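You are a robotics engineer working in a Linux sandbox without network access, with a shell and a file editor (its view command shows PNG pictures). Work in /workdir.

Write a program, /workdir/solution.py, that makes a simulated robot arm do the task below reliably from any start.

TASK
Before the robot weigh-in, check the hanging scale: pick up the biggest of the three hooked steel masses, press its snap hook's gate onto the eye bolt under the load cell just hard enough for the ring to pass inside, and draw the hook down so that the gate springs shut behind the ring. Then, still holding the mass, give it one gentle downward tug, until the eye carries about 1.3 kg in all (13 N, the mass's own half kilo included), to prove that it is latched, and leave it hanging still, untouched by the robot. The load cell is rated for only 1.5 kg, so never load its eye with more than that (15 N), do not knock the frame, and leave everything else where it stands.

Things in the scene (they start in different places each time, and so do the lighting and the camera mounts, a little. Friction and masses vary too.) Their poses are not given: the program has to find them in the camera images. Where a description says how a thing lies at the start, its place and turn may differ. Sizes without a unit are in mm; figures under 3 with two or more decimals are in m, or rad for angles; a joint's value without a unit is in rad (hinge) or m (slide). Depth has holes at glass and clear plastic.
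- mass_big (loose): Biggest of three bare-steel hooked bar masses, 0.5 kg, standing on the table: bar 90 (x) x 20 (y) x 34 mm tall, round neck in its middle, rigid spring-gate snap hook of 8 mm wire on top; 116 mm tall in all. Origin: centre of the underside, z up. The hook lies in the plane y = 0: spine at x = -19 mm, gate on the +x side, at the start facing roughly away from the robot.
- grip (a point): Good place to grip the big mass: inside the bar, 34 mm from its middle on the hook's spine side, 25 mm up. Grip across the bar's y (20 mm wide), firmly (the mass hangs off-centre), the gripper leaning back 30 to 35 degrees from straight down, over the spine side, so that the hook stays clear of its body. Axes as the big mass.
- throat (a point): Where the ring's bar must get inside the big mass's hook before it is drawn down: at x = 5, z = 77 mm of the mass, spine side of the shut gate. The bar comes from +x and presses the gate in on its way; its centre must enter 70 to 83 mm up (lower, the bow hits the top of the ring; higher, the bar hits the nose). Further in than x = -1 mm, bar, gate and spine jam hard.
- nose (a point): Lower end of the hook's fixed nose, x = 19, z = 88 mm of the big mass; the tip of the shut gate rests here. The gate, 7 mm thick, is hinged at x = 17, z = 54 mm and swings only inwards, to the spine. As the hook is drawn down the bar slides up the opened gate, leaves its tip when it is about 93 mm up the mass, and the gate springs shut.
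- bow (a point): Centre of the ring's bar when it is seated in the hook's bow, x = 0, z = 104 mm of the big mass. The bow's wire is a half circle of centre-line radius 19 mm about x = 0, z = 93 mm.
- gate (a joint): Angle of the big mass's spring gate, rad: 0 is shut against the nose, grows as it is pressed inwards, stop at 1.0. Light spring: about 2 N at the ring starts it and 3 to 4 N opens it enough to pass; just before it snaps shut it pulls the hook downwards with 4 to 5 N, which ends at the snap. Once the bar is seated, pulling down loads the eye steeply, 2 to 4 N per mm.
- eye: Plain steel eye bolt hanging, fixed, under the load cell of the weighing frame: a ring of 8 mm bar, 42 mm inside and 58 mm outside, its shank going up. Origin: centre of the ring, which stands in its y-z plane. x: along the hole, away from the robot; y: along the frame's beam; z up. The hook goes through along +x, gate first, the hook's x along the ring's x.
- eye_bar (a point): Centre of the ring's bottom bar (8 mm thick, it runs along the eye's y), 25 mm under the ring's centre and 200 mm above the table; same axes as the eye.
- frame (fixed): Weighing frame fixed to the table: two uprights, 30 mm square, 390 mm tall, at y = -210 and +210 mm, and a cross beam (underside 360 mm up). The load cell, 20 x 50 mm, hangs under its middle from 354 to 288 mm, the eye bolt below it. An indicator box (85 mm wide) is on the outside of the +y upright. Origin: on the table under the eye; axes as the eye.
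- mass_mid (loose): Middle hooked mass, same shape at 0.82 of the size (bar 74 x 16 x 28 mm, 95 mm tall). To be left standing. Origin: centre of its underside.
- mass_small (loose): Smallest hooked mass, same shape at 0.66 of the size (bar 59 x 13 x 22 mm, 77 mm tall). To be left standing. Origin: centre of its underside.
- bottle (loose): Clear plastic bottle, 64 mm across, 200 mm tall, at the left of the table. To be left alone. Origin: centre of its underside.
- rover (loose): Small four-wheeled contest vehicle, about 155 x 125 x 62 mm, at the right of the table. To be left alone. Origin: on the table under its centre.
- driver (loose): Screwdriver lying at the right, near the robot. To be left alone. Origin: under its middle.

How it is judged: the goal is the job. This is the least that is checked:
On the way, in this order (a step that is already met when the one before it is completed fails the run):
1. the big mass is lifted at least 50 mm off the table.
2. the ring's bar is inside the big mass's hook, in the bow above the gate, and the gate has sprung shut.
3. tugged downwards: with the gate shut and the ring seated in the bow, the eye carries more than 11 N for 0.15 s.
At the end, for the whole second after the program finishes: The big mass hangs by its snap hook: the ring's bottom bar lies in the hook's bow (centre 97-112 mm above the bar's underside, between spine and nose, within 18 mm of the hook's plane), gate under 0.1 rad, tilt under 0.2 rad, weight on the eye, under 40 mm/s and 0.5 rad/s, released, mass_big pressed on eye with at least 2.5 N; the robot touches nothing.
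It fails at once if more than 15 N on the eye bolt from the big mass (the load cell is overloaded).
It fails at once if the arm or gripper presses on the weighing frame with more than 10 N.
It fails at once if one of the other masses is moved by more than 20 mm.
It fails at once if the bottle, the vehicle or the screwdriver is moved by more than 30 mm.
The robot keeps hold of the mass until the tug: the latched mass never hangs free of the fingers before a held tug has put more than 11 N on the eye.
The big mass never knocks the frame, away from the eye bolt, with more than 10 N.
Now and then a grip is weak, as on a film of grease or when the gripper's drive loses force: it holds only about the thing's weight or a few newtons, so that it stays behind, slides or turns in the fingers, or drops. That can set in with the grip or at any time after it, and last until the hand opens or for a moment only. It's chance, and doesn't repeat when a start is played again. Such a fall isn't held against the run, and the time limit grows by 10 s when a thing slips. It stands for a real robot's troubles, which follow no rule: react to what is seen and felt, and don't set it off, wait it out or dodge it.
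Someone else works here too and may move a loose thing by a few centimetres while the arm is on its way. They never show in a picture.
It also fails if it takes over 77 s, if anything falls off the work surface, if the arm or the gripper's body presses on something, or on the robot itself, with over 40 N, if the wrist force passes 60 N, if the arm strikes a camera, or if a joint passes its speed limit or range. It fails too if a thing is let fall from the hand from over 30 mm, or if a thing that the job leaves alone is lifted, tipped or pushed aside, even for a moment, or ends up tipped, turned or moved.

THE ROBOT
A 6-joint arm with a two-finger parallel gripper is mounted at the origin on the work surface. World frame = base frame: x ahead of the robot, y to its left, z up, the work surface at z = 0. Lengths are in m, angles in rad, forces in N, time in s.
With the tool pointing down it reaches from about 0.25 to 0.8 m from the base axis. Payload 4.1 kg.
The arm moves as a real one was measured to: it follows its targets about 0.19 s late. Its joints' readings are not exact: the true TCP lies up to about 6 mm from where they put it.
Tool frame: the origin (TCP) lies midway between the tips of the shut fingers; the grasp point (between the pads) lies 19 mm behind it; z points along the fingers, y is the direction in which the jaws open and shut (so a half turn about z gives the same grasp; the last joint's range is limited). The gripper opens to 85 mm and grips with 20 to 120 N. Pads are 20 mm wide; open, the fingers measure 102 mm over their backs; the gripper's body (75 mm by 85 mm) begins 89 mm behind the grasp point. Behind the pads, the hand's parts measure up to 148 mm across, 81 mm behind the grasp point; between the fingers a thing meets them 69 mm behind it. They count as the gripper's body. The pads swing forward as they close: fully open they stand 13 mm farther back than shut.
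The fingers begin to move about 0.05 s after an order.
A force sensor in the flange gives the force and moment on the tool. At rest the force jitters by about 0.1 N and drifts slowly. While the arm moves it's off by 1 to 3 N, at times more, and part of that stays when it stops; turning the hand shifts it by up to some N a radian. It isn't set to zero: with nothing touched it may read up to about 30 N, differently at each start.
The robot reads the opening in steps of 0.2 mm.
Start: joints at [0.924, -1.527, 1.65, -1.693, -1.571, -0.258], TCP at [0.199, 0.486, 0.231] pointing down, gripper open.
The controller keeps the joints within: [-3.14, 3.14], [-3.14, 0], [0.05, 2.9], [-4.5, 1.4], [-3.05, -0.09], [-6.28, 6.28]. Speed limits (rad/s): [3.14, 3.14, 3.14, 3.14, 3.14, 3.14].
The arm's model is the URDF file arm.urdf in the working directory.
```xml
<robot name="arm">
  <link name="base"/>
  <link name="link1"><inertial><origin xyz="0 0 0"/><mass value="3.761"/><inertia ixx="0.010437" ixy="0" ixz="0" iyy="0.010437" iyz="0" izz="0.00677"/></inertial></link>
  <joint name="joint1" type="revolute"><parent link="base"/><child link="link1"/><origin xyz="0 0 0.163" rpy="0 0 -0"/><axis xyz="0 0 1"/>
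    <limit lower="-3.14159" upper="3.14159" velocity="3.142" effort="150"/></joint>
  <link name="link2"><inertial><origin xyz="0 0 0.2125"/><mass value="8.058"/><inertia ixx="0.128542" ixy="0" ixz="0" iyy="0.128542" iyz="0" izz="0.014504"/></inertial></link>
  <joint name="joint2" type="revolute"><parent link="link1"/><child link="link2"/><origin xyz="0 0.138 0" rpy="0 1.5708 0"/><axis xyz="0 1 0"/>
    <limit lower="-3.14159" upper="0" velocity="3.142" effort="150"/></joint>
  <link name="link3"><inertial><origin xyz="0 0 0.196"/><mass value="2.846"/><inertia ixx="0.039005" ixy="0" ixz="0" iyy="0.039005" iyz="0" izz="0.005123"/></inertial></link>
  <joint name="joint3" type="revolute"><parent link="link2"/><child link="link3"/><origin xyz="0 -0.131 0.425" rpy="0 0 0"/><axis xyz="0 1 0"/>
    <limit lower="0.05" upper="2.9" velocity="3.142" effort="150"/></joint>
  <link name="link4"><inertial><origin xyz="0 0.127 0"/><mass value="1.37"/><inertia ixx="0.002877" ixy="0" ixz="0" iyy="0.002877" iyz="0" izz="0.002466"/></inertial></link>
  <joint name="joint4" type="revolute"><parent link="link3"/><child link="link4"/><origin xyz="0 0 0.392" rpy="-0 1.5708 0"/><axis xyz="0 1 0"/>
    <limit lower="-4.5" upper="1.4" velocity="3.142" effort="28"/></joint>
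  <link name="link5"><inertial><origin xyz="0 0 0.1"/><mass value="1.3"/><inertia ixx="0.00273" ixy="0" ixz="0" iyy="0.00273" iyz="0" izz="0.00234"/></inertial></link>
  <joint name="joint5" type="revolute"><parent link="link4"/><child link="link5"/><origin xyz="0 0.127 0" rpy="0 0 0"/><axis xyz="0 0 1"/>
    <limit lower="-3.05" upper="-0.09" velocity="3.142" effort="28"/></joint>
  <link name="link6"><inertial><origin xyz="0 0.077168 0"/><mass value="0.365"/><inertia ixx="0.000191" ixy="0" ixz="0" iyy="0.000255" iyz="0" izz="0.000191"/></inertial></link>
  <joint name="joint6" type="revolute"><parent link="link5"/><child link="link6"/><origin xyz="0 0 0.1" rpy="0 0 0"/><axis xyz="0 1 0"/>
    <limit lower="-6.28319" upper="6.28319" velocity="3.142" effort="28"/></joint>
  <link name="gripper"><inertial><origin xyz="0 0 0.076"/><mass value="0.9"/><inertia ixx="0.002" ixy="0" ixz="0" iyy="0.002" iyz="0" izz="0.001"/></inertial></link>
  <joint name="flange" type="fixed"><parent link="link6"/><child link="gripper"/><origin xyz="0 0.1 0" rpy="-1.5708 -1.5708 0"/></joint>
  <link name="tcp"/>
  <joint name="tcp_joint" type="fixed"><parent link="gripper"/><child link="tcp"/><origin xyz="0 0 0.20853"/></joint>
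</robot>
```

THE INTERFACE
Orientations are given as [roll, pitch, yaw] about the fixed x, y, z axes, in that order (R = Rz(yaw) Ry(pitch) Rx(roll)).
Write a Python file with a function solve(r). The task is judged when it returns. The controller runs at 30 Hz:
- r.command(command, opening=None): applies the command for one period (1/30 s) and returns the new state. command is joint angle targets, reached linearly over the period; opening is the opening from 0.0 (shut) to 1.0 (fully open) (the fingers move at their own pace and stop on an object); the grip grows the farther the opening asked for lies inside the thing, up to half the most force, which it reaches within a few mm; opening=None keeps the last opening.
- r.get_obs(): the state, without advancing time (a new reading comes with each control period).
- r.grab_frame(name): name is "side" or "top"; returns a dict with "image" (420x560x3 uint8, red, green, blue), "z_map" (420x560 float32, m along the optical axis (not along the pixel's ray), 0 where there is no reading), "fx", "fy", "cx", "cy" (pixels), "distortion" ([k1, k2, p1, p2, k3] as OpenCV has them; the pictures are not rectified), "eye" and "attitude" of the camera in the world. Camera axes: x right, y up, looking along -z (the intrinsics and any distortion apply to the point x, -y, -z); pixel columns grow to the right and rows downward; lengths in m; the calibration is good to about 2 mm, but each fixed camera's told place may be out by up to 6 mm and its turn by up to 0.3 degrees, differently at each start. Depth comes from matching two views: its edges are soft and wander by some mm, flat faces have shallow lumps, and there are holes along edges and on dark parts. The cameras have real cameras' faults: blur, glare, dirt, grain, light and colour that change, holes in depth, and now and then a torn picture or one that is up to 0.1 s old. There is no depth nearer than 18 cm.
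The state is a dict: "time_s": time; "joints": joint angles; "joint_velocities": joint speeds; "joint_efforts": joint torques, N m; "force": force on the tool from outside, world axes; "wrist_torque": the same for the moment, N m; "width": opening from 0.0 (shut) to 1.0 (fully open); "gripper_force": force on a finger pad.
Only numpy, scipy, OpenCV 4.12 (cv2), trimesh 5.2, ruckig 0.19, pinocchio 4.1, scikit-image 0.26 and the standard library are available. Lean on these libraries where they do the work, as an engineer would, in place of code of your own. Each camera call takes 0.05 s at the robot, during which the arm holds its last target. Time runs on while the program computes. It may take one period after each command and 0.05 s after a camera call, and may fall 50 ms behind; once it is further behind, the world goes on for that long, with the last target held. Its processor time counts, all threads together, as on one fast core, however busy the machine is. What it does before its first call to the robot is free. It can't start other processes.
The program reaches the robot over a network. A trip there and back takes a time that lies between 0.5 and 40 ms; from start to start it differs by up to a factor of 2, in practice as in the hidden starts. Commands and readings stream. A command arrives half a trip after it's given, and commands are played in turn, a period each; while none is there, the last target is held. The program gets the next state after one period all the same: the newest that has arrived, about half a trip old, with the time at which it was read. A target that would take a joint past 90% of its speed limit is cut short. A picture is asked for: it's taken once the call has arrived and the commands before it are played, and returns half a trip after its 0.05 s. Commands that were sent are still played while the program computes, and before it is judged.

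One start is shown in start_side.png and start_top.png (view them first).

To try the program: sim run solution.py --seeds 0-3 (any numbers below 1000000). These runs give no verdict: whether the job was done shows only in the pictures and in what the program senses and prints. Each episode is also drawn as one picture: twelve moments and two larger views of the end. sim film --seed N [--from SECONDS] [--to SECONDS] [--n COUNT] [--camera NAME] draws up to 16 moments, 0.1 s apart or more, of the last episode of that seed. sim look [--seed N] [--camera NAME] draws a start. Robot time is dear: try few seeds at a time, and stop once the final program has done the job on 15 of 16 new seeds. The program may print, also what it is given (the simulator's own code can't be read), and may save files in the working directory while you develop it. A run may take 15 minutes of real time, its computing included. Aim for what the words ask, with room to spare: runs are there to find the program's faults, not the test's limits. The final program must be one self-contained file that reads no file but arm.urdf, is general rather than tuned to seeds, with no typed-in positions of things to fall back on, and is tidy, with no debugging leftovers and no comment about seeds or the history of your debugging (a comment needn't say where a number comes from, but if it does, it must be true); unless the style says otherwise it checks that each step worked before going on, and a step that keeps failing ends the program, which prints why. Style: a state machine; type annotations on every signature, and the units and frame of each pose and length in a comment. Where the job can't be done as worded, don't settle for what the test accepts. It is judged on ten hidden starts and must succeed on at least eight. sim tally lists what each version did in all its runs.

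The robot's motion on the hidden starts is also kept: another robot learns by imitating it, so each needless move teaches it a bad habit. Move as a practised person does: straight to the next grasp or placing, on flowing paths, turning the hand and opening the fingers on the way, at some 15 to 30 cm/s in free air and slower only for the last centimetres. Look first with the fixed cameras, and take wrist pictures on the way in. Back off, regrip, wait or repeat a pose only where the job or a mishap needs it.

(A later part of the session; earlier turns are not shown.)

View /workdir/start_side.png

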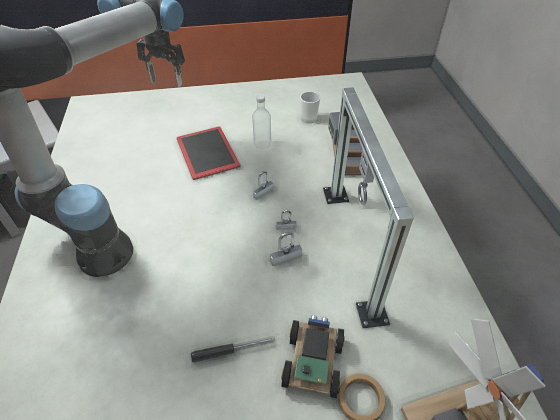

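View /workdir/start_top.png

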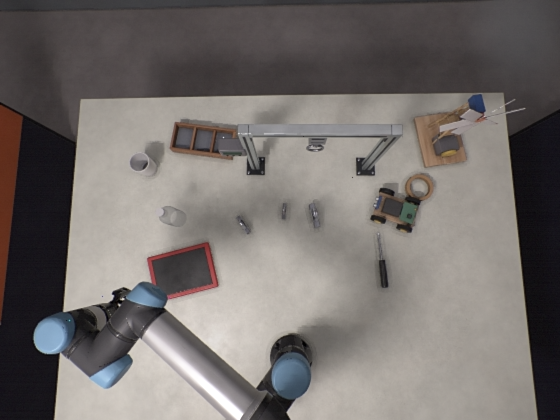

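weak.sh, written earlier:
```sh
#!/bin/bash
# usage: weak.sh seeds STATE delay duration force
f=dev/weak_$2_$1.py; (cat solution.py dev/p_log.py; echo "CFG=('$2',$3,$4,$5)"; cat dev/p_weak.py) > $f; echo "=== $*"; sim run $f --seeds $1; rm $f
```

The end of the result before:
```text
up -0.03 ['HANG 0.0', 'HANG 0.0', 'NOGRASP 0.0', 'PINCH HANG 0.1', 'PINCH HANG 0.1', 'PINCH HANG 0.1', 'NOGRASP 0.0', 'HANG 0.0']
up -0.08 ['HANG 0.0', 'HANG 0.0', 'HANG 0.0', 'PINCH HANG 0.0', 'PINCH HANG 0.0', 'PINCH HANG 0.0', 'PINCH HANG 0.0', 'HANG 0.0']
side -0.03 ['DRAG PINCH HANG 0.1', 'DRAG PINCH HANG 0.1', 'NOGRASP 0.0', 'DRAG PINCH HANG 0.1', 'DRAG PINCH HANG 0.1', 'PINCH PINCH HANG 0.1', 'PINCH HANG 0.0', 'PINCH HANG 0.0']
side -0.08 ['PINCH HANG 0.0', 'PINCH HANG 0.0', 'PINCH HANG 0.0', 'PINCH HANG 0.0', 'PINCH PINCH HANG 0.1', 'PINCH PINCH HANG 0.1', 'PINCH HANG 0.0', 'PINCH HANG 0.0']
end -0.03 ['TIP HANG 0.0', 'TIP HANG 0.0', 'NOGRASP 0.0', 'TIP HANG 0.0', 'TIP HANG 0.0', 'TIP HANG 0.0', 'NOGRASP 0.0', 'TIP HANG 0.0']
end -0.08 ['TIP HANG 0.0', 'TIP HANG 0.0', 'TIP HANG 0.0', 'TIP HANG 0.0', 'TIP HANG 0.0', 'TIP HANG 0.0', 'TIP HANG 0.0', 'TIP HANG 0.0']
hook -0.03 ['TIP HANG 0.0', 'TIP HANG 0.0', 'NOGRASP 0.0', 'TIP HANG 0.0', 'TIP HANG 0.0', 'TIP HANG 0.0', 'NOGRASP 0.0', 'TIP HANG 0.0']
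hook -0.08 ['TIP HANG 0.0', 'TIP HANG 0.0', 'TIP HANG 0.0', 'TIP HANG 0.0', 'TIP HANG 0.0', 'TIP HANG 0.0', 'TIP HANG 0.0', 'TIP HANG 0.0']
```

```bash
cd /workdir; cat > dev/p_topple.py <<'E'

_carry=Job.carry; _T=[]
def _c(self):
    if _T: return _carry(self)
    _T.append(1); a=self.arm; M=self.held_mass()
    M2=self.frame@pose((-0.07,0,0.03),(ROLL,0,YAW)); goal=M2@self.hold
    a.travel(curve(a.target,[a.target[:3,3]+.17*UP]*2+[goal[:3,3]+.14*UP]*2,goal,(.3,.8))); a.settle(); a.wait(.5,.06); 
    a.travel(curve(a.target,[],a.target@pose((0,0,-.05))));a.wait(.5,0.)
    return self.mishap('toppled on purpose')
Job.carry=_c
E
topple(){ (cat solution.py dev/p_log.py; echo "ROLL,YAW=$2,$3"; cat dev/p_topple.py) > dev/top_$1.py; sim run dev/top_$1.py --seeds $1; }
dev/weak.sh 12 CARRY 0 99 2;  dev/weak.sh 13 CARRY 1.2 0.25 1;  dev/weak.sh 14 TUG 0 99 1.5; dev/weak.sh 16 CARRY 1.3 99 3; topple 9 0.7 0
```

```text
=== 12 CARRY 0 99 2
seed 12: ran (22.82 s, 0.23 s of it while the program computed)
  peaks (forces smoothed over 0.04 s; joint_speed as a share of its limit): {'wrist_N': 9.11, 'joint_speed': 0.35}
  printed:
    run_1799215478353
    [REACH 0.0] [GRIP 3.5] [CARRY 3.9]   4.4 s  CARRY: the mass slipped on the way
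    [ASSESS 4.7] [PUT_BACK 4.9] {resting 0.56 n248 [486  26   0] [  0.   -0.  -15.5]} [REACH 6.2] [GRIP 6.5] [CARRY 7.0] [AIM 8.7] {held 0.56 n299 [550 134 125] [  0.1   5.6 -11.2]} [PRESS 9.1] [DRAW 11.7]  12.9 s  DRAW: the gate has sprung shut
    [SEAT 12.9] [TUG 13.6]  14.7 s  TUG: the eye carries 13.3 N
    [RELEASE 14.7] {hanging 0.62 n162 [600 126  97] [ 0.5 -0.6 -9. ]} [CHECK 17.1] {hanging 0.55 n167 [599 127  96] [-0.2 -0.7 -9. ]} {hanging 0.61 n158 [602 124  97] [-0.2 -2.4 -9.2]} {hanging 0.64 n161 [605 124  97] [ 0.2 -4.2 -9.9]} {hanging 0.62 n161 [602 126  96] [ 0.5 -2.2 -9.4]} {hanging 0.54 n165 [599 127  97] [ 0.2 -0.5 -9.2]} {hanging 0.59 n153 [601 126  97] [ 0.5 -1.3 -7.8]} {hanging 0.63 n162 [605 124  97] [ -0.2  -4.  -10.1]} {hanging 0.61 n164 [603 126  96] [ 0.2 -2.5 -9.8]} {hanging 0.56 n160 [599 127  96] [-0.6  0.1 -8.1]} {hanging 0.61 n159 [600 124  98] [  0.2  -0.8 -11.1]} {hanging 0.62 n167 [604 124  97] [-0.1 -3.9 -9.4]} {hanging 0.61 n156 [603 125  96] [  0.1  -2.8 -10.5]} {hanging 0.57 n166 [599 127  97] [ 0.9 -0.2 -8.7]} {hanging 0.55 n168 [599 125  97] [  0.4  -0.2 -10.9]} {hanging 0.62 n163 [603 124  97] [  0.4  -3.1 -10. ]} {hanging 0.60 n153 [603 125  97] [  0.1  -3.  -10.3]} {hanging 0.61 n162 [600 127  96] [-0.6 -0.1 -8. ]} {hanging 0.57 n161 [598 125  97] [  0.4   0.3 -10.4]} {hanging 0.63 n167 [602 124  97] [-0.3 -2.5 -9.9]} {hanging 0.61 n163 [603 125  96] [-0.1 -3.  -9.8]} {hanging 0.61 n164 [601 126  97] [-0.1 -1.6 -9.6]} {hanging 0.61 n184 [599 125  97] [  0.9   0.  -10.6]} {hanging 0.64 n159 [602 124  97] [ -0.1  -2.4 -10. ]} {hanging 0.60 n157 [603 125  97] [ -0.2  -2.9 -10. ]} {hanging 0.63 n158 [602 125  97] [  0.1  -2.4 -10.2]} {hanging 0.60 n173 [599 126  97] [ 0.6 -0.3 -8.8]} {hanging 0.59 n166 [601 124  97] [  0.4  -1.7 -10.3]} {hanging 0.61 n164 [603 125  97] [ -0.   -2.6 -10.1]} {hanging 0.62 n160 [602 125  97] [ -0.   -2.4 -10.8]} {hanging 0.59 n165 [601 126  97] [ 0.7 -1.2 -9.4]}  21.5 s  CHECK: the mass hangs still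 on the eye
seed 12 drawn, picture: /workdir/pics/film_25_12.png
1 run
=== 13 CARRY 1.2 0.25 1
seed 13: ran (21.79 s, 0.31 s of it while the program computed)
  peaks (forces smoothed over 0.04 s; joint_speed as a share of its limit): {'wrist_N': 9.84, 'joint_speed': 0.37}; upsets: ['mass_big was moved 32 mm at 2.0 s']
  printed:
    run_1799215519202
    [REACH 0.0]   2.6 s  REACH: the mass has been moved
    {resting 0.62 n247 [448  20   0] [ -0.   -0.  -19.5]} [GRIP 4.4] [CARRY 4.8]   6.1 s  CARRY: the mass slipped on the way
    [ASSESS 6.5] {resting 0.63 n229 [525  68   0] [ 0.   0.  -2.2]} [REACH 7.7] [GRIP 9.4] [CARRY 9.8] [AIM 11.4] {held 0.61 n290 [631  78 123] [ 0.2  1.1 -7.2]} [PRESS 11.9] [DRAW 14.3]  15.5 s  DRAW: the gate has sprung shut
    [SEAT 15.5] [TUG 16.2]  17.5 s  TUG: the eye carries 13.2 N
    [RELEASE 17.5] {hanging 0.60 n243 [676  75  98] [ 0.7  0.2 -7.3]} [CHECK 19.9] {hanging 0.62 n242 [676  75  98] [ 0.6  0.2 -6.6]} {hanging 0.63 n234 [676  75  97] [ 0.7 -0.1 -6.1]} {hanging 0.65 n237 [677  75  97] [ 0.6 -0.3 -6.6]}  20.5 s  CHECK: the mass hangs still on the eye
seed 13 drawn, picture: /workdir/pics/film_26_13.png
1 run
=== 14 TUG 0 99 1.5
seed 14: ran (35.96 s, 1.23 s of it while the program computed)
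  peaks (forces smoothed over 0.04 s; joint_speed as a share of its limit): {'wrist_N': 9.14, 'joint_speed': 0.34}
  printed:
    run_1799215551451
    [REACH 0.0] [GRIP 3.3] [CARRY 3.7]   4.0 s  CARRY: the mass slipped on the way
    [ASSESS 4.2] [PUT_BACK 4.4] {resting 0.60 n274 [525 190   0] [-0.   0.   9.1]} [REACH 5.2] [GRIP 5.7] [CARRY 6.2] [AIM 8.2] {held 0.59 n265 [662  20 123] [ 0.2  1.1 12.8]} [PRESS 8.6] [DRAW 11.0]  12.2 s  DRAW: the gate has sprung shut
    [SEAT 12.2] [TUG 12.9]  14.8 s  TUG: the mass slipped in the tug
    [ASSESS 15.1] {held 0.57 n221 [708  29  96] [ 0.2 -1.1 12.8]} [SEAT 15.4] [TUG 15.9]  18.1 s  TUG: the mass slipped in the tug
    [ASSESS 18.3] {held 0.60 n222 [708  29  94] [ 0.1 -1.6 13. ]} [SEAT 18.6] [TUG 19.3]  21.5 s  TUG: the mass slipped in the tug
    [ASSESS 21.7] {held 0.60 n222 [705  27  98] [ 0.   0.6 12.7]} [RELEASE 22.1] {hanging 0.60 n213 [704  28  97] [ 0.3  1.  12.5]} [CHECK 23.1] {hanging 0.58 n213 [705  27  96] [ 0.5  0.1 12.9]} {hanging 0.62 n215 [705  28  97] [ 0.2  0.5 13.1]} {hanging 0.62 n215 [705  27  97] [ 0.1  0.9 13.2]} [REACH 23.6] [GRIP 24.1] [TUG 25.6]  26.7 s  TUG: the mass slipped in the tug
    [ASSESS 27.0] {held 0.60 n229 [706  31  97] [-0.  -0.5 13.3]} [RELEASE 27.3] {hanging 0.59 n216 [705  31  97] [ 0.   0.6 13.3]} [CHECK 28.2] {hanging 0.61 n227 [705  31  97] [ 0.   0.3 13.3]} {hanging 0.62 n206 [704  31  97] [-0.   1.  13.2]} {hanging 0.63 n212 [703  31  97] [ 0.1  1.7 13.3]} [REACH 28.8] [GRIP 29.0] [TUG 30.5]  31.6 s  TUG: the eye carries 13.1 N
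    [RELEASE 31.6] {hanging 0.65 n254 [705  31  97] [ 0.2  0.3 13.4]} [CHECK 34.1] {hanging 0.65 n250 [705  31  97] [ 0.1  0.4 13.6]} {hanging 0.64 n251 [705  31  97] [ 0.2  0.4 13.4]} {hanging 0.65 n247 [705  32  97] [ 0.2  0.4 13.5]}  34.7 s  CHECK: the mass hangs still on the eye
seed 14 drawn, picture: /workdir/pics/film_27_14.png
1 run
=== 16 CARRY 1.3 99 3
seed 16: stopped at 20.02 s: the force at the wrist passed 60 N (20.02 s, 1.6 s of it while the program computed)
  peaks (forces smoothed over 0.04 s; joint_speed as a share of its limit): {'wrist_N': 60.02, 'joint_speed': 0.47}; upsets: ['mass_big was moved 20 mm at 2.4 s']
  printed:
    run_1799215613226
    [REACH 0.0]   3.0 s  REACH: the mass has been moved
    {resting 0.64 n250 [526  -5   0] [-0.  -0.  14.6]} [GRIP 4.8] [CARRY 5.2]   6.7 s  CARRY: the mass slipped on the way
    [ASSESS 6.9] {held 0.36 n249 [550  35 132] [0.  4.4 5.1]} {held 0.39 n245 [527  25 124] [-0.1 24.8  5.2]} {hanging 0.19 n272 [605  39  98] [0.4 7.4 7.2]} {resting 0.33 n234 [552  33   0] [-0.  -0.  -2.3]} [SEARCH 9.0] {resting 0.32 n230 [552  31   0] [ 0.   0.  -3.5]} {resting 0.30 n256 [516  52  10] [90.  -0.  86.9]} {resting 0.35 n252 [510  31  45] [144.2  90.  146.1]} {resting 0.64 n291 [521  30  54] [ 180.    71.1 -177.2]} [REACH 11.7] [GRIP 15.3] [PUT_DOWN 15.7] 
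seed 16 drawn, picture: /workdir/pics/film_28_16.png
1 run
seed 9: ran (22.97 s, 0.54 s of it while the program computed)
  peaks (forces smoothed over 0.04 s; joint_speed as a share of its limit): {'wrist_N': 9.04, 'joint_speed': 0.43}; upsets: ['mass_big was moved 22 mm at 2.6 s']
  printed:
    run_1799215641384
    [REACH 0.0]   2.9 s  REACH: the mass has been moved
    {resting 0.59 n245 [452  24   0] [-0.   0.  17.3]} [GRIP 4.7] [CARRY 5.1]   7.5 s  CARRY: toppled on purpose
    [ASSESS 7.7] {resting 0.63 n250 [452  28   0] [-0.   0.  14.8]} [REACH 8.9] [GRIP 10.2] [CARRY 10.7] [AIM 12.7] {held 0.58 n287 [663 -74 122] [ 0.3  1.3 -0.5]} [PRESS 13.2] [DRAW 15.6]  16.8 s  DRAW: the gate has sprung shut
    [SEAT 16.8] [TUG 17.5]  18.7 s  TUG: the eye carries 13.2 N
    [RELEASE 18.7] {hanging 0.57 n287 [710 -75  98] [-0.1 -0.6 -1.6]} [CHECK 21.1] {hanging 0.59 n315 [710 -75  98] [ 0.8 -0.8 -0.6]} {hanging 0.59 n292 [710 -74  98] [ 0.3 -0.7 -1. ]} {hanging 0.56 n294 [710 -74  98] [ 0.  -0.6 -1.4]}  21.7 s  CHECK: the mass hangs still on the eye
seed 9 drawn, picture: /workdir/pics/film_29_9.png
1 run
```

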